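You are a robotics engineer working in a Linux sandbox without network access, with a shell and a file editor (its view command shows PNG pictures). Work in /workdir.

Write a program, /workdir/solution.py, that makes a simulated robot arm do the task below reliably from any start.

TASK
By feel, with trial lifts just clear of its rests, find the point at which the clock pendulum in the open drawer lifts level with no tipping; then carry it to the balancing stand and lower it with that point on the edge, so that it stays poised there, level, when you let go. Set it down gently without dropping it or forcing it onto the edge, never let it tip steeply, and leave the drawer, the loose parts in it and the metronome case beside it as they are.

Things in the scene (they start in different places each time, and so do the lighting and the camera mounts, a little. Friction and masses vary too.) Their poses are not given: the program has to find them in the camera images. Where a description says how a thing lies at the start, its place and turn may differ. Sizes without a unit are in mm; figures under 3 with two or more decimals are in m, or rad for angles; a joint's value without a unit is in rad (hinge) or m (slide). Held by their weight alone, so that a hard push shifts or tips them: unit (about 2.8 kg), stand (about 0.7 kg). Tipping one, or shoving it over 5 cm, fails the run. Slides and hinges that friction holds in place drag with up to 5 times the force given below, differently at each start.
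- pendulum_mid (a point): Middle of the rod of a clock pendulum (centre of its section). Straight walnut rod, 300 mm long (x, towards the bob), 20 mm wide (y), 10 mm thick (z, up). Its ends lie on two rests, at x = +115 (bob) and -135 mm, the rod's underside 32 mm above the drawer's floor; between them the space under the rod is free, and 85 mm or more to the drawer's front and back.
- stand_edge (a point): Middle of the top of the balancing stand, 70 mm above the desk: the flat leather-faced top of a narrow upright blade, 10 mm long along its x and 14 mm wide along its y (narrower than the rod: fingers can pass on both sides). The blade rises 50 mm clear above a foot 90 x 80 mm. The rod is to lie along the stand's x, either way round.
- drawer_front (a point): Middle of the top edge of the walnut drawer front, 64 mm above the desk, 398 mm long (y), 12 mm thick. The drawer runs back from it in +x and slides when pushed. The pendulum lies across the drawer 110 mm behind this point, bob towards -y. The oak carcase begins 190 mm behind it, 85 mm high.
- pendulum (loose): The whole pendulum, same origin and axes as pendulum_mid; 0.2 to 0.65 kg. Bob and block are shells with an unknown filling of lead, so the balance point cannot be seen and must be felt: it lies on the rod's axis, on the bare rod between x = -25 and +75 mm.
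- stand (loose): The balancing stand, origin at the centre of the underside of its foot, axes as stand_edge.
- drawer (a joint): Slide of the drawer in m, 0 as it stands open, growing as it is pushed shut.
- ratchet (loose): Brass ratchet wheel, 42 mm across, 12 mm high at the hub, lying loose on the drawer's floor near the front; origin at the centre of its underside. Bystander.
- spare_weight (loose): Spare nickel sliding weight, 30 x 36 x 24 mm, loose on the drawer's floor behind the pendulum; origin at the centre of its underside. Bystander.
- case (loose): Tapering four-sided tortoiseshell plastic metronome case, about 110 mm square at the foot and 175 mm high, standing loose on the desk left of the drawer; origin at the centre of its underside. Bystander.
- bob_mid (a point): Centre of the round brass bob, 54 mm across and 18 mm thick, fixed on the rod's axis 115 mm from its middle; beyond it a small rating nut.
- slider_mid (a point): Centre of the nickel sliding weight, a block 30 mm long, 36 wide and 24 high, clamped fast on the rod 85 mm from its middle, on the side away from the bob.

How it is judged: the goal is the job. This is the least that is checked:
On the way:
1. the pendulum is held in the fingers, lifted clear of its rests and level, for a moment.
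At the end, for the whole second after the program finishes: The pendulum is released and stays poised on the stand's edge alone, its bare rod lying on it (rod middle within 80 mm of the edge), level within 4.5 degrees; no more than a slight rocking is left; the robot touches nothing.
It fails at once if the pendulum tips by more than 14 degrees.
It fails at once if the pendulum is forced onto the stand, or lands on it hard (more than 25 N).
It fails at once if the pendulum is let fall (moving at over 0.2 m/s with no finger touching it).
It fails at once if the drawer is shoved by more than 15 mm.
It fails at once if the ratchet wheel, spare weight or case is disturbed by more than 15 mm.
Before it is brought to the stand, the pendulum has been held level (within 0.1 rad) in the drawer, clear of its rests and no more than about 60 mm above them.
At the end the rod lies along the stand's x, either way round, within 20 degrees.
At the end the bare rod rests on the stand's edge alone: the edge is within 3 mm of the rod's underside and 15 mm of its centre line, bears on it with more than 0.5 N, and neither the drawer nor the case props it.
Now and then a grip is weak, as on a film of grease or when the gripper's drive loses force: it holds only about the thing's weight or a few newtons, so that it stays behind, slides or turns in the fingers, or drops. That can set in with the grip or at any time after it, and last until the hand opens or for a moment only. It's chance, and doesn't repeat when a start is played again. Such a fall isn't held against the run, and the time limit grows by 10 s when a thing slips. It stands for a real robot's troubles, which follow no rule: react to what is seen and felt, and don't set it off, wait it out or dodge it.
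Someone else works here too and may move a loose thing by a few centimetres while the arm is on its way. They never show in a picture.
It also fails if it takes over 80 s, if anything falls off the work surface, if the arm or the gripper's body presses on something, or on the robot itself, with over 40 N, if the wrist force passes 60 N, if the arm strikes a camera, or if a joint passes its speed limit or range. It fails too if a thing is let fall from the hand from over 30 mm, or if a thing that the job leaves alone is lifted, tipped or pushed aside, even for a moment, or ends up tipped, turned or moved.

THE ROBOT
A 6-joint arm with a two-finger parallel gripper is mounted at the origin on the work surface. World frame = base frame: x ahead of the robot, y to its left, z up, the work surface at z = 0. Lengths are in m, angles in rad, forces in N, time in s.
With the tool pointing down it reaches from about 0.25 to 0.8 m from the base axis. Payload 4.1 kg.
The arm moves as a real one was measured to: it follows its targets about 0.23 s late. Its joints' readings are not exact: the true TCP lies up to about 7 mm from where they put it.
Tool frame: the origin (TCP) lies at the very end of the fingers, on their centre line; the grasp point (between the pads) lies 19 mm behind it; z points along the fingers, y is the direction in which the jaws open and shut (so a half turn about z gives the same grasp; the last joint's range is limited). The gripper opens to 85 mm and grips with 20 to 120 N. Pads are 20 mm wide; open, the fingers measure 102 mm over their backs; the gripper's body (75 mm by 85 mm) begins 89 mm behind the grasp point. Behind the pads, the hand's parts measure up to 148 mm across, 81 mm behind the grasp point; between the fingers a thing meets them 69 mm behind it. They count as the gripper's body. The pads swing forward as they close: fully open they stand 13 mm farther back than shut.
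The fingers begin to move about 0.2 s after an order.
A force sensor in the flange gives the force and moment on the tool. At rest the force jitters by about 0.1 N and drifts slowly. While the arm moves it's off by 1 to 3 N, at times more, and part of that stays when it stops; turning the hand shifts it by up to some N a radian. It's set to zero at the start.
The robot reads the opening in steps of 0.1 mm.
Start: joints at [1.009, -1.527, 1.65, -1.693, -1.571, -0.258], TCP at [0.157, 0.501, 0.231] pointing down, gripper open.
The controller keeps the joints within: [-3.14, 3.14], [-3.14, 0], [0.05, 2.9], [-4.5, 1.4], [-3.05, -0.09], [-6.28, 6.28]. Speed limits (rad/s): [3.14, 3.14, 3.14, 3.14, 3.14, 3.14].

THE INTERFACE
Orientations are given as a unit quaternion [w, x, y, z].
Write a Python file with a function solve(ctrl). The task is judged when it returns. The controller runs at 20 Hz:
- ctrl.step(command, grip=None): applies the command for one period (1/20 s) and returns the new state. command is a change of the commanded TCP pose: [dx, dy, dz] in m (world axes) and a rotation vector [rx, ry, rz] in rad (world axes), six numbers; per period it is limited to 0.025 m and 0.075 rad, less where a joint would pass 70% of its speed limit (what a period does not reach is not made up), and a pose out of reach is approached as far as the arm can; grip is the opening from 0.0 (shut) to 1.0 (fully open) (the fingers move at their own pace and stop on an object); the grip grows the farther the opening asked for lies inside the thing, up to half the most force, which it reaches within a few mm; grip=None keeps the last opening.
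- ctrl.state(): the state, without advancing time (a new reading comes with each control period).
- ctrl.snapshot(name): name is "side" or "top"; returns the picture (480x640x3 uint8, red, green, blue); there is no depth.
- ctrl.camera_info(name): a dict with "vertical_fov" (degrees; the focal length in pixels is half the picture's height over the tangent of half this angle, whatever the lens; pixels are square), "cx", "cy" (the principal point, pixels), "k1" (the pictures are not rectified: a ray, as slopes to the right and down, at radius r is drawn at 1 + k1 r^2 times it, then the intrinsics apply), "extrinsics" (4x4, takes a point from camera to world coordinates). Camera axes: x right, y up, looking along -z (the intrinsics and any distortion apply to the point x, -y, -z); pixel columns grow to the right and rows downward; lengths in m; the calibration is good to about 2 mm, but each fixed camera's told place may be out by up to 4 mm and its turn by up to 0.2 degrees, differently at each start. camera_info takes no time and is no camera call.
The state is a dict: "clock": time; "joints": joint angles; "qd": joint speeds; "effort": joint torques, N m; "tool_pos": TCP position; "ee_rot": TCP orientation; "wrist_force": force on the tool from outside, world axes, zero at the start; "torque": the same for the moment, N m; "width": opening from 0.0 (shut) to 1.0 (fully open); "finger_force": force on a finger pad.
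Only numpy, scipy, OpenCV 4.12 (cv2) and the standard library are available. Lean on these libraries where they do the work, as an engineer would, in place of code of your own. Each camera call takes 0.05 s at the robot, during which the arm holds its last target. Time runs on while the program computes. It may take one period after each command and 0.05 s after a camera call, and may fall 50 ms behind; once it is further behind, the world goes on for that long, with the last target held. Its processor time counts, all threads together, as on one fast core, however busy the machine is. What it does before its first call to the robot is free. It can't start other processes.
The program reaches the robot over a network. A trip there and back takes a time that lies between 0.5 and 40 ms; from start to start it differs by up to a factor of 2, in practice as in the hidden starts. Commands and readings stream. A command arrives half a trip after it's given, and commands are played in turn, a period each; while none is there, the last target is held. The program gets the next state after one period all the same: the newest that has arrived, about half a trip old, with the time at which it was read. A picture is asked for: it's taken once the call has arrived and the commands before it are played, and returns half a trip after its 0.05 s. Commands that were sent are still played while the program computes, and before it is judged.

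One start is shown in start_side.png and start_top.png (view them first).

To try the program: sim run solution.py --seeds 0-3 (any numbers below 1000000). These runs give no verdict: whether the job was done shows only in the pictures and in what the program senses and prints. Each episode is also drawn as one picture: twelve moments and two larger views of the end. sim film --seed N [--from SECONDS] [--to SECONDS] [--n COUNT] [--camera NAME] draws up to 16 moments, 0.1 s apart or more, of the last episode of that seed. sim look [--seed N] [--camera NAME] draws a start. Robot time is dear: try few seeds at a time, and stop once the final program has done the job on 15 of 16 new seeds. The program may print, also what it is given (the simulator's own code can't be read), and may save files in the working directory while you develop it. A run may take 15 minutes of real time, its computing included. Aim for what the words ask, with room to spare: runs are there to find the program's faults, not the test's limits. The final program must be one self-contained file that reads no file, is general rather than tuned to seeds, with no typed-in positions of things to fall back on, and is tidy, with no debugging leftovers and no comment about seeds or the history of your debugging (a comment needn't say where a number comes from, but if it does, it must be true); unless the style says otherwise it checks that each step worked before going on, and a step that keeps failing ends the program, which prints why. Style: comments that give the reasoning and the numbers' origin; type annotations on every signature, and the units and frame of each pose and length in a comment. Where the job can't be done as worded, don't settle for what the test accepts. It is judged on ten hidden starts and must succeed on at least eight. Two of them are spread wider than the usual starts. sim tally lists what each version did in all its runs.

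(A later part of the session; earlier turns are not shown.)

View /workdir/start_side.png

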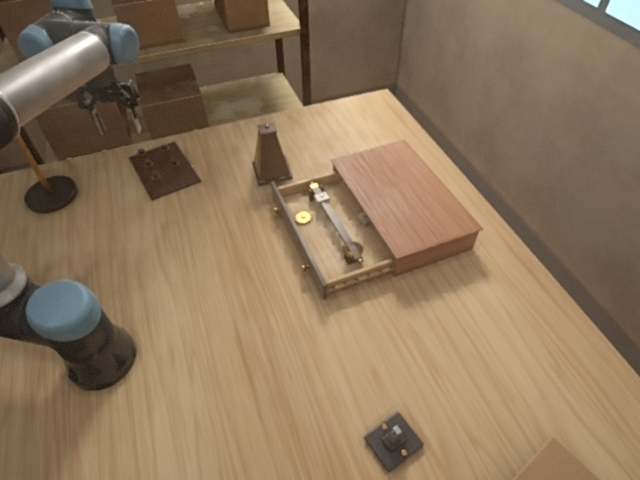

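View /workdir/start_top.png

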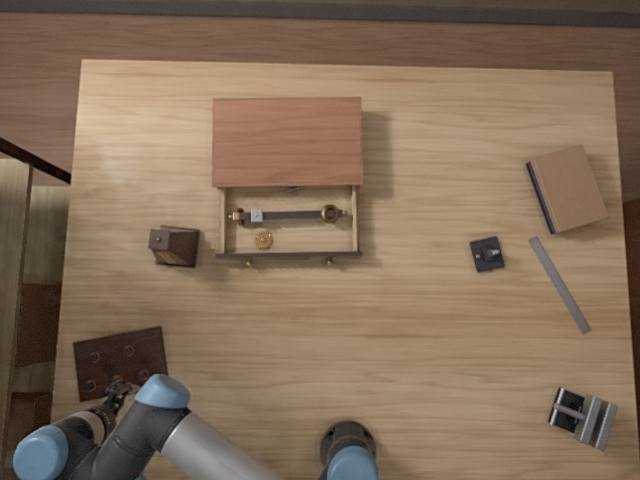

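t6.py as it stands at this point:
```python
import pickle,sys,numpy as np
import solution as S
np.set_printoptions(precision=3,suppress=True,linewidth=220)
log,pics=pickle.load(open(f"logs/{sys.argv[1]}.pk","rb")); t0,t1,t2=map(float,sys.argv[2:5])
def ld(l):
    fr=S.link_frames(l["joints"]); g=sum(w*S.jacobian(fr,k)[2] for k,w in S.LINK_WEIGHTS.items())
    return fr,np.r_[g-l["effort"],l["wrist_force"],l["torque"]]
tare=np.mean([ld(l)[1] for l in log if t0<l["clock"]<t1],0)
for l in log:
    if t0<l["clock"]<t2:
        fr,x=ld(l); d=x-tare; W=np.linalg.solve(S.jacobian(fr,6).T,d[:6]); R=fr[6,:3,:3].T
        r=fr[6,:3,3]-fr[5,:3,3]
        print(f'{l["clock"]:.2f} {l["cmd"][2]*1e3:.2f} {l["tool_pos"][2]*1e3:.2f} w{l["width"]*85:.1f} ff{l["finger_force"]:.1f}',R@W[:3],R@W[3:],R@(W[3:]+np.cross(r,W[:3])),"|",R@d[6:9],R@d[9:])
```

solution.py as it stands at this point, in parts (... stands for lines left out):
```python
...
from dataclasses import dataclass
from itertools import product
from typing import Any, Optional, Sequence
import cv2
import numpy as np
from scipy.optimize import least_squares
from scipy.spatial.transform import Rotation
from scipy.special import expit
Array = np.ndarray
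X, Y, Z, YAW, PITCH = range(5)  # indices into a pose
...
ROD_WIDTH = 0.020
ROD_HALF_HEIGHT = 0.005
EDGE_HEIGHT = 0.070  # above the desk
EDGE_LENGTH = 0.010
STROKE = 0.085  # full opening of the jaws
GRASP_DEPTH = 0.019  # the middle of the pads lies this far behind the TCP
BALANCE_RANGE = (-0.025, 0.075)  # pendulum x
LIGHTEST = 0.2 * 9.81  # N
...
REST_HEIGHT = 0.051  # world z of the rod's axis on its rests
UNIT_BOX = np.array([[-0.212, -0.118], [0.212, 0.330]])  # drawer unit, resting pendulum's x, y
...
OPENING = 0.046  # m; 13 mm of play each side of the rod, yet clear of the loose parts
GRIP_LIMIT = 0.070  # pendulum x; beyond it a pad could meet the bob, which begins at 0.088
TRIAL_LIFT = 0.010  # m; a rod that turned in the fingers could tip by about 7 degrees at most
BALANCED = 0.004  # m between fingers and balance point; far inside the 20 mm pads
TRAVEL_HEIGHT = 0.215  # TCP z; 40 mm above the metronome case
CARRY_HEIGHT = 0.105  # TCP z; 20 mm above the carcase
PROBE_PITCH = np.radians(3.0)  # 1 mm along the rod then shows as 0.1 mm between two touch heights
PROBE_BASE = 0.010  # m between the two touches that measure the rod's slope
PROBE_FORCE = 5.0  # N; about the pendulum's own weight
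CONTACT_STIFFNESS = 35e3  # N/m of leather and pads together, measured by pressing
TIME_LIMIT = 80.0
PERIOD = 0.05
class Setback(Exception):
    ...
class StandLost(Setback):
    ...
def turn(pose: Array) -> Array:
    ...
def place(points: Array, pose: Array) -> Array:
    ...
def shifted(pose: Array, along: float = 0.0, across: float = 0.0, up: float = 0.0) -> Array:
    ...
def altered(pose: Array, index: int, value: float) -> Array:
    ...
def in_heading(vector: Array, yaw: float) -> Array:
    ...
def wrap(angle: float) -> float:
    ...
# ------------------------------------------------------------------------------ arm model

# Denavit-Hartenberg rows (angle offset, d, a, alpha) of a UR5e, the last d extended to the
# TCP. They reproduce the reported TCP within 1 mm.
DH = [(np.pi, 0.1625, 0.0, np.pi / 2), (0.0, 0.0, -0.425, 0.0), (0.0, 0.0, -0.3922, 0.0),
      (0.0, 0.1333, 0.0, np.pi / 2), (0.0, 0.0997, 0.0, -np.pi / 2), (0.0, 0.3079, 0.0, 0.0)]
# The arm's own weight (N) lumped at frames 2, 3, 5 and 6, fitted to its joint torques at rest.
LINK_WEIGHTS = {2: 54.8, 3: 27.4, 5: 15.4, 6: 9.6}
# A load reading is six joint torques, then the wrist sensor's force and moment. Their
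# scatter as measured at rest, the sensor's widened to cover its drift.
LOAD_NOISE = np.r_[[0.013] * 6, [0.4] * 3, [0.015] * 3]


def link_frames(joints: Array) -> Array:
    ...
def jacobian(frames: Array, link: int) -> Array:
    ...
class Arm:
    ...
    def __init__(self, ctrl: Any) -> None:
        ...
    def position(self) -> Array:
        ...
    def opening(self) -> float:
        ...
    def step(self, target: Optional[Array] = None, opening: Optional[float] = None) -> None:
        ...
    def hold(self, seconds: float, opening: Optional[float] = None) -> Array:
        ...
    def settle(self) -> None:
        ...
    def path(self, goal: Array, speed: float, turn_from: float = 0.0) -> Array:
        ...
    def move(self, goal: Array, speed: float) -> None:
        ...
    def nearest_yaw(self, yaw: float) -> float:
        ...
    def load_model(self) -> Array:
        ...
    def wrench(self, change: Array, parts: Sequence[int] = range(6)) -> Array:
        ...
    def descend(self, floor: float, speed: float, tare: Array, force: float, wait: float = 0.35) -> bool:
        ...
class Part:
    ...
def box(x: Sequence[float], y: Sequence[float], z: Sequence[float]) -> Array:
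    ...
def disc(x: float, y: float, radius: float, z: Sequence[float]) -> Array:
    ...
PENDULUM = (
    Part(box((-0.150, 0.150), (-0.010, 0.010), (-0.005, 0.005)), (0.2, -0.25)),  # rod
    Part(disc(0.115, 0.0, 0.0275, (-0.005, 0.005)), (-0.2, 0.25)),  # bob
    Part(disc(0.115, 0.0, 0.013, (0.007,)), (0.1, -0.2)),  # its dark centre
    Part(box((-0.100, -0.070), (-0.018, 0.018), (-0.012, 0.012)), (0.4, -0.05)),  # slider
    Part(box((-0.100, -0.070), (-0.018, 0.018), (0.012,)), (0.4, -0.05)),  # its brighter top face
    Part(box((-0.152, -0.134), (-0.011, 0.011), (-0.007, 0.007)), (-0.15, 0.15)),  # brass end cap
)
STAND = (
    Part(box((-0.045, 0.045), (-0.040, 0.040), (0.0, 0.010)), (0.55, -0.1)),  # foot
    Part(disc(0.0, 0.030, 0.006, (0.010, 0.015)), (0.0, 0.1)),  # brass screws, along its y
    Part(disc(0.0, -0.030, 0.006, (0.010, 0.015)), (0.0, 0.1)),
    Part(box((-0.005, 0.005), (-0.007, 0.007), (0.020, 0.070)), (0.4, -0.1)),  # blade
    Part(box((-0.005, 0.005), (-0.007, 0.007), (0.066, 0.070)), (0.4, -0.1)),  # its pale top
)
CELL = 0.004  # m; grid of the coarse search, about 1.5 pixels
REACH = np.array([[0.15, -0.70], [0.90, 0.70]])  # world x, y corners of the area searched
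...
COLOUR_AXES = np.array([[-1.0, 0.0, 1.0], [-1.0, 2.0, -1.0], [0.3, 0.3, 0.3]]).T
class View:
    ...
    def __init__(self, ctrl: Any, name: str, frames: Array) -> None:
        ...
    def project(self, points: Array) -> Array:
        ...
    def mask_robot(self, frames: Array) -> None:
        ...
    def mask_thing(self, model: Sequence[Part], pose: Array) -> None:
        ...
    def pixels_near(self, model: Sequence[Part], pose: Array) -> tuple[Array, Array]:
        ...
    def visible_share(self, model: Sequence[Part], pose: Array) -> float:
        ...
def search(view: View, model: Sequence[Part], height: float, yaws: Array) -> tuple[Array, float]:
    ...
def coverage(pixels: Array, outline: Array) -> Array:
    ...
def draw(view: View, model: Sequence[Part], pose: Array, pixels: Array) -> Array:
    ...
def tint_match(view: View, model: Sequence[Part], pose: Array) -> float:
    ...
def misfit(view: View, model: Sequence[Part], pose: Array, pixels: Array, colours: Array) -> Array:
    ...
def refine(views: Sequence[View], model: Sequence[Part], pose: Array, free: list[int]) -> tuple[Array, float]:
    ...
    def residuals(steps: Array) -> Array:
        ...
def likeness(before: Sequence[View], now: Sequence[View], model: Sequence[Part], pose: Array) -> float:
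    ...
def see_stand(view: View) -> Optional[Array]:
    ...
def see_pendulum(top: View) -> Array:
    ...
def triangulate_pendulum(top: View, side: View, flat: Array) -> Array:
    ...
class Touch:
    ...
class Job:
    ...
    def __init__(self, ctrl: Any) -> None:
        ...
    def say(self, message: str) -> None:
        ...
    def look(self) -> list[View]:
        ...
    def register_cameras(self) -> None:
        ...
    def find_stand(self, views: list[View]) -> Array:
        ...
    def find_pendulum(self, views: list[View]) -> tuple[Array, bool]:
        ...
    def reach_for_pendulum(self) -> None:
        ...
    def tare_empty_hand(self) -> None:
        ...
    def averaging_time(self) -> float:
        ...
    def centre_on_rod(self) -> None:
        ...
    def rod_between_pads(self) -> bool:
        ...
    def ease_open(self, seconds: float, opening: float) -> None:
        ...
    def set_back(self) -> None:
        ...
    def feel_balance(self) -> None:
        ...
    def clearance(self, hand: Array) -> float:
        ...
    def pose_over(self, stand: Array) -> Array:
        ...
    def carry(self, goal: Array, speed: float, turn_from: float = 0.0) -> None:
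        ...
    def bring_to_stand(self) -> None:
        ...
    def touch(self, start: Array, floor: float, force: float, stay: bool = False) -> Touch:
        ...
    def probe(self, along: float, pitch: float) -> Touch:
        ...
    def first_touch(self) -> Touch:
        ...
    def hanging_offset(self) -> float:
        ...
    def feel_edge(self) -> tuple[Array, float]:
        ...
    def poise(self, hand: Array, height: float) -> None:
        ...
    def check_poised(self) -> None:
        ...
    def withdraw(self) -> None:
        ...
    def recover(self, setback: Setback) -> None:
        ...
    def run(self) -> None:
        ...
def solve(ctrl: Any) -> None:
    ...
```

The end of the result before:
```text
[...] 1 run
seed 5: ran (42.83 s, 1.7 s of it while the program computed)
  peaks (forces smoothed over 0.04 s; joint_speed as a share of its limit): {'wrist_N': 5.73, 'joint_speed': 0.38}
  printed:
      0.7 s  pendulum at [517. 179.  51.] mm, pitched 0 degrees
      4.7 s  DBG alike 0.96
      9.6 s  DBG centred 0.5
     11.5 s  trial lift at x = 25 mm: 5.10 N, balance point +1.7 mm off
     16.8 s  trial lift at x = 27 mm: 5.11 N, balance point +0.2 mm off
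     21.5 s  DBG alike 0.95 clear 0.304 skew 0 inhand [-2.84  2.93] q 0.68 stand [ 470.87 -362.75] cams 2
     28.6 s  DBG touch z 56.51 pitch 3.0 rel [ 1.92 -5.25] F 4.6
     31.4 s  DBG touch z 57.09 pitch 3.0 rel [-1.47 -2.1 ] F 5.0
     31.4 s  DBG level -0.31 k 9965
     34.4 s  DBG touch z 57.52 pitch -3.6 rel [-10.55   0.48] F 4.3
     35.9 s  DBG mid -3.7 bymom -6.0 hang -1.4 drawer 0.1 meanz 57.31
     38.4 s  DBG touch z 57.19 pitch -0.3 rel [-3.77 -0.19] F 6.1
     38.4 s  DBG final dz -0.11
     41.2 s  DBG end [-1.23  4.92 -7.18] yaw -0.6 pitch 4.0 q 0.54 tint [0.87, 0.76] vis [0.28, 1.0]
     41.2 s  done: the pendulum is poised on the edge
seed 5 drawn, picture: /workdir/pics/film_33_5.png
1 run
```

```bash
cd /workdir; sed -i 's/5: 15.4, 6: 9.6/5: 19.7, 6: 5.4/' solution.py; python3 t6.py 2 7.4 7.8 12.6 | cut -c1-95 | tail -64; python3 t6.py 4 14.6 15.2 18.2 | cut -c1-95| tail -58; python3 pl.py logs/2.pk 2>/dev/null
```

View /workdir/pics/film_30_2.png

```text
9.40 32.00 31.99 w21.1 ff0.1 [-0.186 -0.029  0.28 ] [-0.011  0.038 -0.001] [-0.002 -0.019 -0.00
9.45 32.00 31.99 w21.1 ff0.1 [-0.216  0.104  0.049] [ 0.025  0.018 -0.028] [-0.007 -0.048 -0.02
9.50 32.00 32.09 w17.0 ff54.3 [-4.631  2.373 -8.327] [ 0.271  0.351 -0.179] [-0.46  -1.075 -0.1
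9.55 32.00 32.17 w16.7 ff61.4 [-2.445  1.422 -6.604] [ 0.053  0.096 -0.235] [-0.384 -0.657 -0.2
9.60 32.00 32.24 w16.7 ff61.2 [-2.158  1.087 -5.048] [ 0.026  0.041 -0.189] [-0.308 -0.623 -0.1
9.65 32.23 32.23 w16.7 ff61.2 [-2.004  1.042 -4.85 ] [ 0.031  0.008 -0.191] [-0.289 -0.609 -0.1
9.70 32.87 32.23 w16.7 ff61.1 [-1.834  0.951 -4.44 ] [ 0.008  0.036 -0.214] [-0.285 -0.529 -0.2
9.75 33.83 32.29 w16.7 ff61.0 [-1.187  0.708 -2.888] [ 0.055  0.086 -0.178] [-0.163 -0.28  -0.1
9.80 35.01 32.41 w16.7 ff60.7 [0.383 0.035 0.202] [ 0.035 -0.061 -0.175] [ 0.024  0.057 -0.175]
9.85 36.32 32.54 w16.7 ff60.2 [-0.681 -0.425  5.627] [-0.021  0.12  -0.123] [ 0.11  -0.089 -0.1
9.90 37.68 32.90 w16.7 ff60.1 [-0.451 -0.189  6.009] [ 0.014  0.187 -0.073] [ 0.072  0.048 -0.0
9.95 38.99 33.61 w16.7 ff60.1 [-0.284 -0.165  5.539] [-0.087  0.049 -0.084] [-0.036 -0.038 -0.0
10.00 40.17 34.51 w16.7 ff60.1 [-0.378 -0.033  5.298] [-0.064  0.065 -0.06 ] [-0.054 -0.051 -0.
10.05 41.13 35.56 w16.7 ff60.1 [-0.504 -0.021  4.8  ] [-0.086  0.021 -0.082] [-0.079 -0.134 -0.
10.10 41.77 36.67 w16.7 ff60.1 [-0.6   -0.006  4.423] [-0.075  0.005 -0.108] [-0.074 -0.18  -0.
10.15 42.00 37.76 w16.7 ff60.1 [-0.739  0.045  3.92 ] [-0.085 -0.028 -0.108] [-0.098 -0.255 -0.
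10.20 42.00 38.76 w16.7 ff60.1 [-0.764  0.009  3.401] [-0.142 -0.059 -0.087] [-0.145 -0.295 -0.
10.25 42.00 39.59 w16.7 ff60.1 [-0.549  0.079  3.307] [-0.101  0.    -0.037] [-0.126 -0.169 -0.
10.30 42.00 40.27 w16.7 ff60.1 [ 0.069 -0.036  3.057] [-0.103 -0.131 -0.011] [-0.092 -0.109 -0.
10.35 42.00 40.72 w16.7 ff60.1 [ 0.017 -0.049  3.453] [-0.118 -0.085 -0.001] [-0.103 -0.08  -0.
10.40 42.00 41.03 w16.7 ff60.1 [-0.067  0.041  3.698] [-0.052 -0.045  0.005] [-0.065 -0.065  0.
10.45 42.00 41.24 w16.7 ff60.1 [-0.074  0.002  3.995] [-0.085  0.014 -0.018] [-0.085 -0.009 -0.
10.50 42.00 41.37 w16.7 ff60.1 [-0.012  0.064  4.08 ] [-0.053  0.009 -0.011] [-0.073  0.005 -0.
10.55 42.00 41.48 w16.7 ff60.1 [ 0.07  -0.011  4.169] [-0.1   -0.002  0.008] [-0.096  0.02   0.
10.60 42.00 41.53 w16.7 ff60.1 [0.001 0.007 4.24 ] [-0.07  -0.002 -0.01 ] [-0.073 -0.001 -0.01 
10.65 42.00 41.63 w16.7 ff56.8 [-0.123  0.058  2.904] [-0.001  0.001 -0.015] [-0.019 -0.037 -0.
10.70 42.00 41.70 w17.2 ff44.4 [0.093 0.145 0.895] [ 0.023 -0.253 -0.018] [-0.021 -0.225 -0.018
10.75 42.00 41.86 w18.4 ff25.3 [-0.726  0.229 -0.335] [-0.039  0.083 -0.01 ] [-0.11  -0.141 -0.
10.80 42.00 41.87 w18.4 ff25.3 [0.148 0.124 1.753] [ 0.019 -0.018 -0.026] [-0.019  0.027 -0.026
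10.85 42.00 41.87 w18.4 ff25.3 [0.181 0.047 1.661] [-0.018 -0.023 -0.017] [-0.032  0.033 -0.017
10.90 42.00 41.87 w18.4 ff25.3 [0.084 0.065 1.738] [0.016 0.007 0.007] [-0.004  0.033  0.007] |
10.95 42.00 41.87 w18.4 ff25.3 [0.18  0.064 1.814] [-0.012  0.016 -0.012] [-0.032  0.072 -0.012
11.00 42.00 41.87 w18.4 ff25.3 [0.221 0.05  1.737] [-0.008 -0.041 -0.028] [-0.023  0.027 -0.028
11.05 42.00 41.86 w18.4 ff25.3 [0.142 0.092 1.771] [-0.01   0.025 -0.012] [-0.038  0.069 -0.012
11.10 42.00 41.87 w18.4 ff25.3 [ 0.21  -0.02   1.801] [-0.029  0.001  0.003] [-0.023  0.066  0.
11.15 42.00 41.88 w18.4 ff25.3 [0.212 0.049 1.828] [-0.007  0.017 -0.018] [-0.022  0.082 -0.018
11.20 42.00 41.87 w18.4 ff25.3 [ 0.161 -0.075  1.914] [-0.048  0.046  0.014] [-0.025  0.095  0.
11.25 41.55 41.86 w18.4 ff25.3 [ 0.163 -0.046  1.823] [-0.028  0.034  0.003] [-0.014  0.085  0.
11.30 41.10 41.87 w18.4 ff25.3 [-0.006  0.148  1.123] [ 0.007 -0.019 -0.004] [-0.039 -0.021 -0.
11.35 40.65 41.80 w18.4 ff25.5 [-0.653  0.409 -0.643] [-0.019 -0.035 -0.011] [-0.145 -0.236 -0.
11.40 40.20 41.71 w18.4 ff25.7 [-1.388  0.738 -3.038] [-0.006  0.023 -0.009] [-0.234 -0.404 -0.
11.45 41.71 41.54 w18.4 ff25.8 [-1.454  0.246 -3.513] [-0.007 -0.001  0.008] [-0.083 -0.449  0.
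11.50 41.63 41.33 w18.4 ff26.0 [-1.272  0.117 -1.11 ] [0.102 0.267 0.005] [ 0.067 -0.125  0.005
11.55 41.55 41.31 w18.4 ff26.0 [-1.235  0.164 -2.151] [ 0.011  0.115 -0.006] [-0.039 -0.266 -0.
11.60 41.47 41.38 w18.4 ff25.8 [-0.684 -0.044 -1.157] [ 0.018  0.049 -0.005] [ 0.031 -0.161 -0.
11.65 41.39 41.40 w18.4 ff25.7 [-0.174 -0.3   -0.182] [0.01  0.025 0.013] [ 0.102 -0.029  0.013
11.70 41.31 41.51 w16.4 ff56.2 [ 1.66  -1.771  0.579] [-0.458 -0.396  0.005] [0.087 0.115 0.005
11.75 41.31 41.51 w17.5 ff37.8 [ 0.75  -0.73   0.873] [-0.146 -0.067  0.01 ] [0.078 0.163 0.01 
11.80 41.31 41.40 w18.5 ff22.6 [ 0.467 -0.129  1.346] [ 0.004  0.025 -0.019] [ 0.044  0.169 -0.
11.85 41.31 41.31 w19.5 ff7.1 [ 0.356 -0.051  2.127] [ 0.027  0.036 -0.005] [ 0.043  0.146 -0.0
11.90 41.31 41.30 w20.5 ff0.0 [-0.197  0.064 -0.216] [0.011 0.045 0.005] [-0.009 -0.015  0.005]
11.95 41.31 41.32 w25.2 ff0.0 [-0.012 -0.01   0.039] [ 0.006  0.051 -0.008] [ 0.009  0.047 -0.0
12.00 41.31 41.32 w31.4 ff0.0 [ 0.008 -0.048  0.009] [-0.002  0.03   0.007] [0.012 0.032 0.007]
12.05 40.62 41.32 w31.9 ff0.0 [-0.07   0.042  0.064] [0.021 0.037 0.012] [0.008 0.016 0.012] | 
12.10 38.89 41.30 w31.9 ff0.0 [-0.772  1.028 -0.596] [0.268 0.207 0.003] [-0.048 -0.031  0.003]
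12.15 36.65 41.13 w31.9 ff0.0 [-1.516  3.122 -1.98 ] [ 0.862  0.253 -0.08 ] [-0.099 -0.214 -0.0
12.20 34.41 40.64 w31.9 ff0.0 [-2.12   3.803 -2.491] [ 1.053  0.422 -0.039] [-0.118 -0.231 -0.0
12.25 32.69 39.74 w31.9 ff0.0 [-1.898  3.506 -2.317] [ 0.969  0.355 -0.073] [-0.111 -0.229 -0.0
12.30 32.00 38.48 w31.9 ff0.0 [-1.024  1.812 -1.35 ] [ 0.474  0.179 -0.017] [-0.083 -0.137 -0.0
12.35 32.00 37.04 w31.9 ff0.0 [ 0.374 -0.756  0.526] [-0.198 -0.033  0.022] [0.035 0.083 0.022]
12.40 32.00 35.67 w31.9 ff0.0 [ 1.344 -2.513  1.691] [-0.689 -0.231  0.062] [0.085 0.183 0.062]
12.45 32.00 34.55 w31.9 ff0.0 [ 1.49  -2.66   1.815] [-0.727 -0.282  0.033] [0.092 0.177 0.033]
12.50 32.00 33.74 w31.9 ff0.0 [ 1.235 -2.223  1.57 ] [-0.588 -0.214  0.026] [0.097 0.166 0.026]
12.55 32.00 33.17 w31.9 ff0.0 [ 0.889 -1.703  1.292] [-0.457 -0.105  0.056] [0.067 0.168 0.056]
15.32 32.00 32.01 w31.9 ff0.0 [ 0.006 -0.035 -0.014] [-0.024  0.003  0.008] [-0.013  0.005  0.0
15.37 32.00 32.01 w31.9 ff0.0 [ 0.064 -0.042  0.031] [-0.024 -0.006 -0.004] [-0.011  0.014 -0.0
15.42 32.00 32.01 w31.9 ff0.0 [ 0.109 -0.027 -0.046] [-0.001 -0.047 -0.022] [ 0.007 -0.013 -0.0
15.47 32.00 32.00 w31.9 ff0.0 [-0.015 -0.016 -0.05 ] [-0.004  0.006 -0.002] [ 0.001  0.002 -0.0
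15.52 32.00 32.01 w31.9 ff0.0 [ 0.087 -0.073 -0.097] [-0.035 -0.067  0.021] [-0.013 -0.04   0.0
15.57 32.00 32.01 w31.9 ff0.0 [-0.005 -0.017 -0.02 ] [-0.014  0.001 -0.017] [-0.009 -0.    -0.0
15.62 32.00 32.00 w27.3 ff0.0 [ 0.054 -0.005 -0.037] [ 0.005 -0.019 -0.015] [ 0.007 -0.003 -0.0
15.67 32.00 32.01 w19.9 ff0.2 [ 0.046  0.003 -0.048] [-0.004 -0.034  0.002] [-0.005 -0.02   0.0
15.72 32.00 32.17 w16.8 ff61.1 [ 0.439 -0.275 -1.678] [-0.122 -0.201  0.002] [-0.037 -0.066  0.
15.77 32.23 32.30 w16.8 ff61.0 [-1.282  0.157 -4.615] [-0.03  -0.013  0.011] [-0.079 -0.408  0.
15.82 32.87 32.28 w16.8 ff61.0 [-0.662  0.136 -2.927] [ 0.011  0.025 -0.012] [-0.031 -0.179 -0.
15.87 33.83 32.33 w16.8 ff60.8 [-0.091  0.078 -1.732] [ 0.017  0.063 -0.012] [-0.007  0.035 -0.
15.92 35.01 32.43 w16.8 ff60.5 [ 1.014 -0.137  1.211] [ 0.012 -0.004  0.01 ] [0.054 0.308 0.01 
15.97 36.32 32.58 w19.2 ff12.9 [0.331 0.141 2.669] [0.041 0.255 0.009] [-0.002  0.357  0.009] |
16.02 37.68 33.12 w19.2 ff12.7 [ 0.786 -0.139  2.262] [-0.034  0.06   0.034] [0.009 0.302 0.034
16.07 38.99 33.89 w19.4 ff10.4 [ 0.454 -0.013  1.734] [0.026 0.059 0.01 ] [0.03  0.199 0.01 ] |
16.12 40.17 34.82 w19.4 ff10.2 [ 0.312 -0.039  1.471] [0.    0.055 0.018] [0.012 0.152 0.018] |
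16.17 41.13 35.88 w19.4 ff9.9 [ 0.197 -0.029  1.2  ] [-0.019  0.046 -0.009] [-0.01   0.107 -0.0
16.22 41.77 36.98 w19.4 ff9.7 [ 0.153 -0.15   0.718] [-0.039 -0.054  0.043] [ 0.007 -0.007  0.0
16.27 42.00 38.08 w19.4 ff9.4 [-0.006 -0.055  0.37 ] [-0.036 -0.071 -0.005] [-0.019 -0.073 -0.0
16.32 42.00 39.09 w19.4 ff9.2 [-0.134 -0.072 -0.119] [-0.047 -0.126 -0.014] [-0.025 -0.168 -0.0
16.37 42.00 39.91 w19.4 ff9.0 [-0.281 -0.029 -0.225] [-0.022 -0.085 -0.005] [-0.013 -0.172 -0.0
16.42 42.00 40.54 w19.4 ff8.9 [-0.21  -0.041 -0.157] [-0.01  -0.112 -0.023] [ 0.003 -0.177 -0.0
16.47 42.00 40.99 w19.4 ff8.8 [-0.222 -0.036 -0.027] [-0.031 -0.097 -0.023] [-0.02  -0.165 -0.0
16.52 42.00 41.31 w19.4 ff8.7 [-0.149 -0.083  0.23 ] [-0.029 -0.067  0.008] [-0.003 -0.113  0.0
16.57 42.00 41.51 w19.4 ff8.7 [-0.106 -0.09   0.474] [-0.036 -0.022  0.015] [-0.008 -0.055  0.0
16.62 42.00 41.65 w19.2 ff10.0 [-0.146 -0.033  0.608] [-0.021  0.011 -0.   ] [-0.011 -0.034 -0.
16.67 42.00 41.76 w19.2 ff10.1 [ 0.177 -0.068  0.747] [-0.006 -0.     0.003] [0.015 0.055 0.003
16.72 42.00 41.81 w19.2 ff10.1 [ 0.391 -0.069  0.706] [-0.024 -0.068 -0.011] [-0.003  0.052 -0.
16.77 42.00 41.86 w19.2 ff10.1 [ 0.283 -0.102  0.802] [-0.029 -0.006  0.001] [0.003 0.081 0.001
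16.82 42.00 41.88 w19.2 ff10.1 [ 0.292 -0.064  0.847] [-0.031 -0.001  0.007] [-0.011  0.088  0.
16.87 42.00 41.91 w19.2 ff10.1 [ 0.226 -0.076  0.919] [-0.032  0.053 -0.004] [-0.008  0.123 -0.
16.92 42.00 41.92 w19.2 ff10.1 [ 0.327 -0.1    0.865] [-0.001 -0.023  0.005] [0.029 0.078 0.005
16.97 42.00 41.93 w19.2 ff10.1 [ 0.348 -0.072  0.833] [-0.01  -0.044 -0.017] [ 0.012  0.064 -0.
17.02 42.00 41.94 w19.2 ff10.1 [ 0.352 -0.056  0.944] [ 0.005  0.004 -0.002] [ 0.022  0.112 -0.
17.07 42.00 41.93 w19.2 ff10.1 [ 0.342 -0.08   0.86 ] [-0.013 -0.02   0.008] [0.012 0.085 0.008
17.12 42.00 41.93 w19.2 ff10.1 [ 0.33  -0.067  0.931] [-0.025 -0.001 -0.01 ] [-0.005  0.101 -0.
17.17 42.00 41.93 w19.2 ff10.1 [ 0.255 -0.063  0.935] [-0.03   0.033 -0.004] [-0.01   0.111 -0.
17.22 42.00 41.93 w19.2 ff10.1 [ 0.353 -0.055  0.883] [-0.033 -0.027 -0.014] [-0.016  0.082 -0.
17.27 42.00 41.93 w19.2 ff10.1 [ 0.37  -0.078  0.915] [ 0.006 -0.023  0.011] [0.03  0.091 0.011
17.32 42.00 41.94 w19.2 ff10.1 [ 0.337 -0.131  0.92 ] [-0.037 -0.006  0.018] [0.004 0.098 0.018
17.37 42.00 41.94 w19.2 ff10.1 [ 0.327 -0.079  0.922] [-0.022 -0.    -0.009] [ 0.002  0.1   -0.
17.42 42.00 41.93 w19.2 ff10.1 [ 0.329 -0.065  1.034] [-0.028  0.036 -0.008] [-0.008  0.138 -0.
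17.47 42.00 41.94 w19.2 ff10.1 [ 0.333 -0.116  0.885] [-0.007 -0.024  0.026] [0.029 0.079 0.026
17.52 42.00 41.94 w19.2 ff10.1 [ 0.326 -0.111  0.977] [-0.018  0.006  0.012] [0.016 0.106 0.012
17.57 41.55 41.95 w19.2 ff10.1 [ 0.31  -0.117  0.965] [-0.042  0.017  0.006] [-0.006  0.112  0.
17.62 41.10 41.92 w19.2 ff10.1 [ 0.192 -0.042  0.295] [-0.021 -0.032 -0.002] [-0.008  0.027 -0.
17.67 40.65 41.88 w19.2 ff10.3 [-0.683  0.131 -1.579] [-0.019 -0.074  0.003] [-0.059 -0.284  0.
17.72 40.20 41.75 w19.2 ff10.3 [-1.008 -0.029 -1.586] [-0.015  0.012  0.012] [-0.006 -0.298  0.
17.77 39.75 41.51 w19.2 ff10.3 [-0.807 -0.061 -1.387] [-0.044 -0.025  0.007] [-0.025 -0.274  0.
17.82 39.30 41.20 w19.2 ff10.4 [-0.71  -0.115 -1.277] [-0.052 -0.039  0.025] [-0.016 -0.258  0.
17.87 38.85 40.84 w19.2 ff10.5 [-0.899 -0.041 -1.245] [-0.029  0.042  0.01 ] [-0.016 -0.235  0.
17.92 38.40 40.44 w19.2 ff10.6 [-0.781 -0.046 -1.2  ] [-0.022  0.016  0.012] [-0.008 -0.225  0.
17.97 37.95 40.05 w19.2 ff10.7 [-0.699 -0.07  -1.139] [-0.025 -0.     0.009] [-0.003 -0.215  0.
18.02 37.50 39.61 w19.2 ff10.8 [-0.678 -0.036 -1.179] [-0.059 -0.024 -0.001] [-0.048 -0.233 -0.
18.07 37.05 39.19 w19.2 ff10.9 [-0.762 -0.052 -1.166] [-0.028  0.013 -0.017] [-0.012 -0.222 -0.
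18.12 36.60 38.76 w19.2 ff11.0 [-0.686 -0.094 -1.173] [-0.04  -0.028  0.013] [-0.011 -0.239  0.
18.17 36.15 38.31 w19.2 ff11.2 [-0.764 -0.031 -1.141] [-0.018  0.02   0.006] [-0.008 -0.215  0.
```

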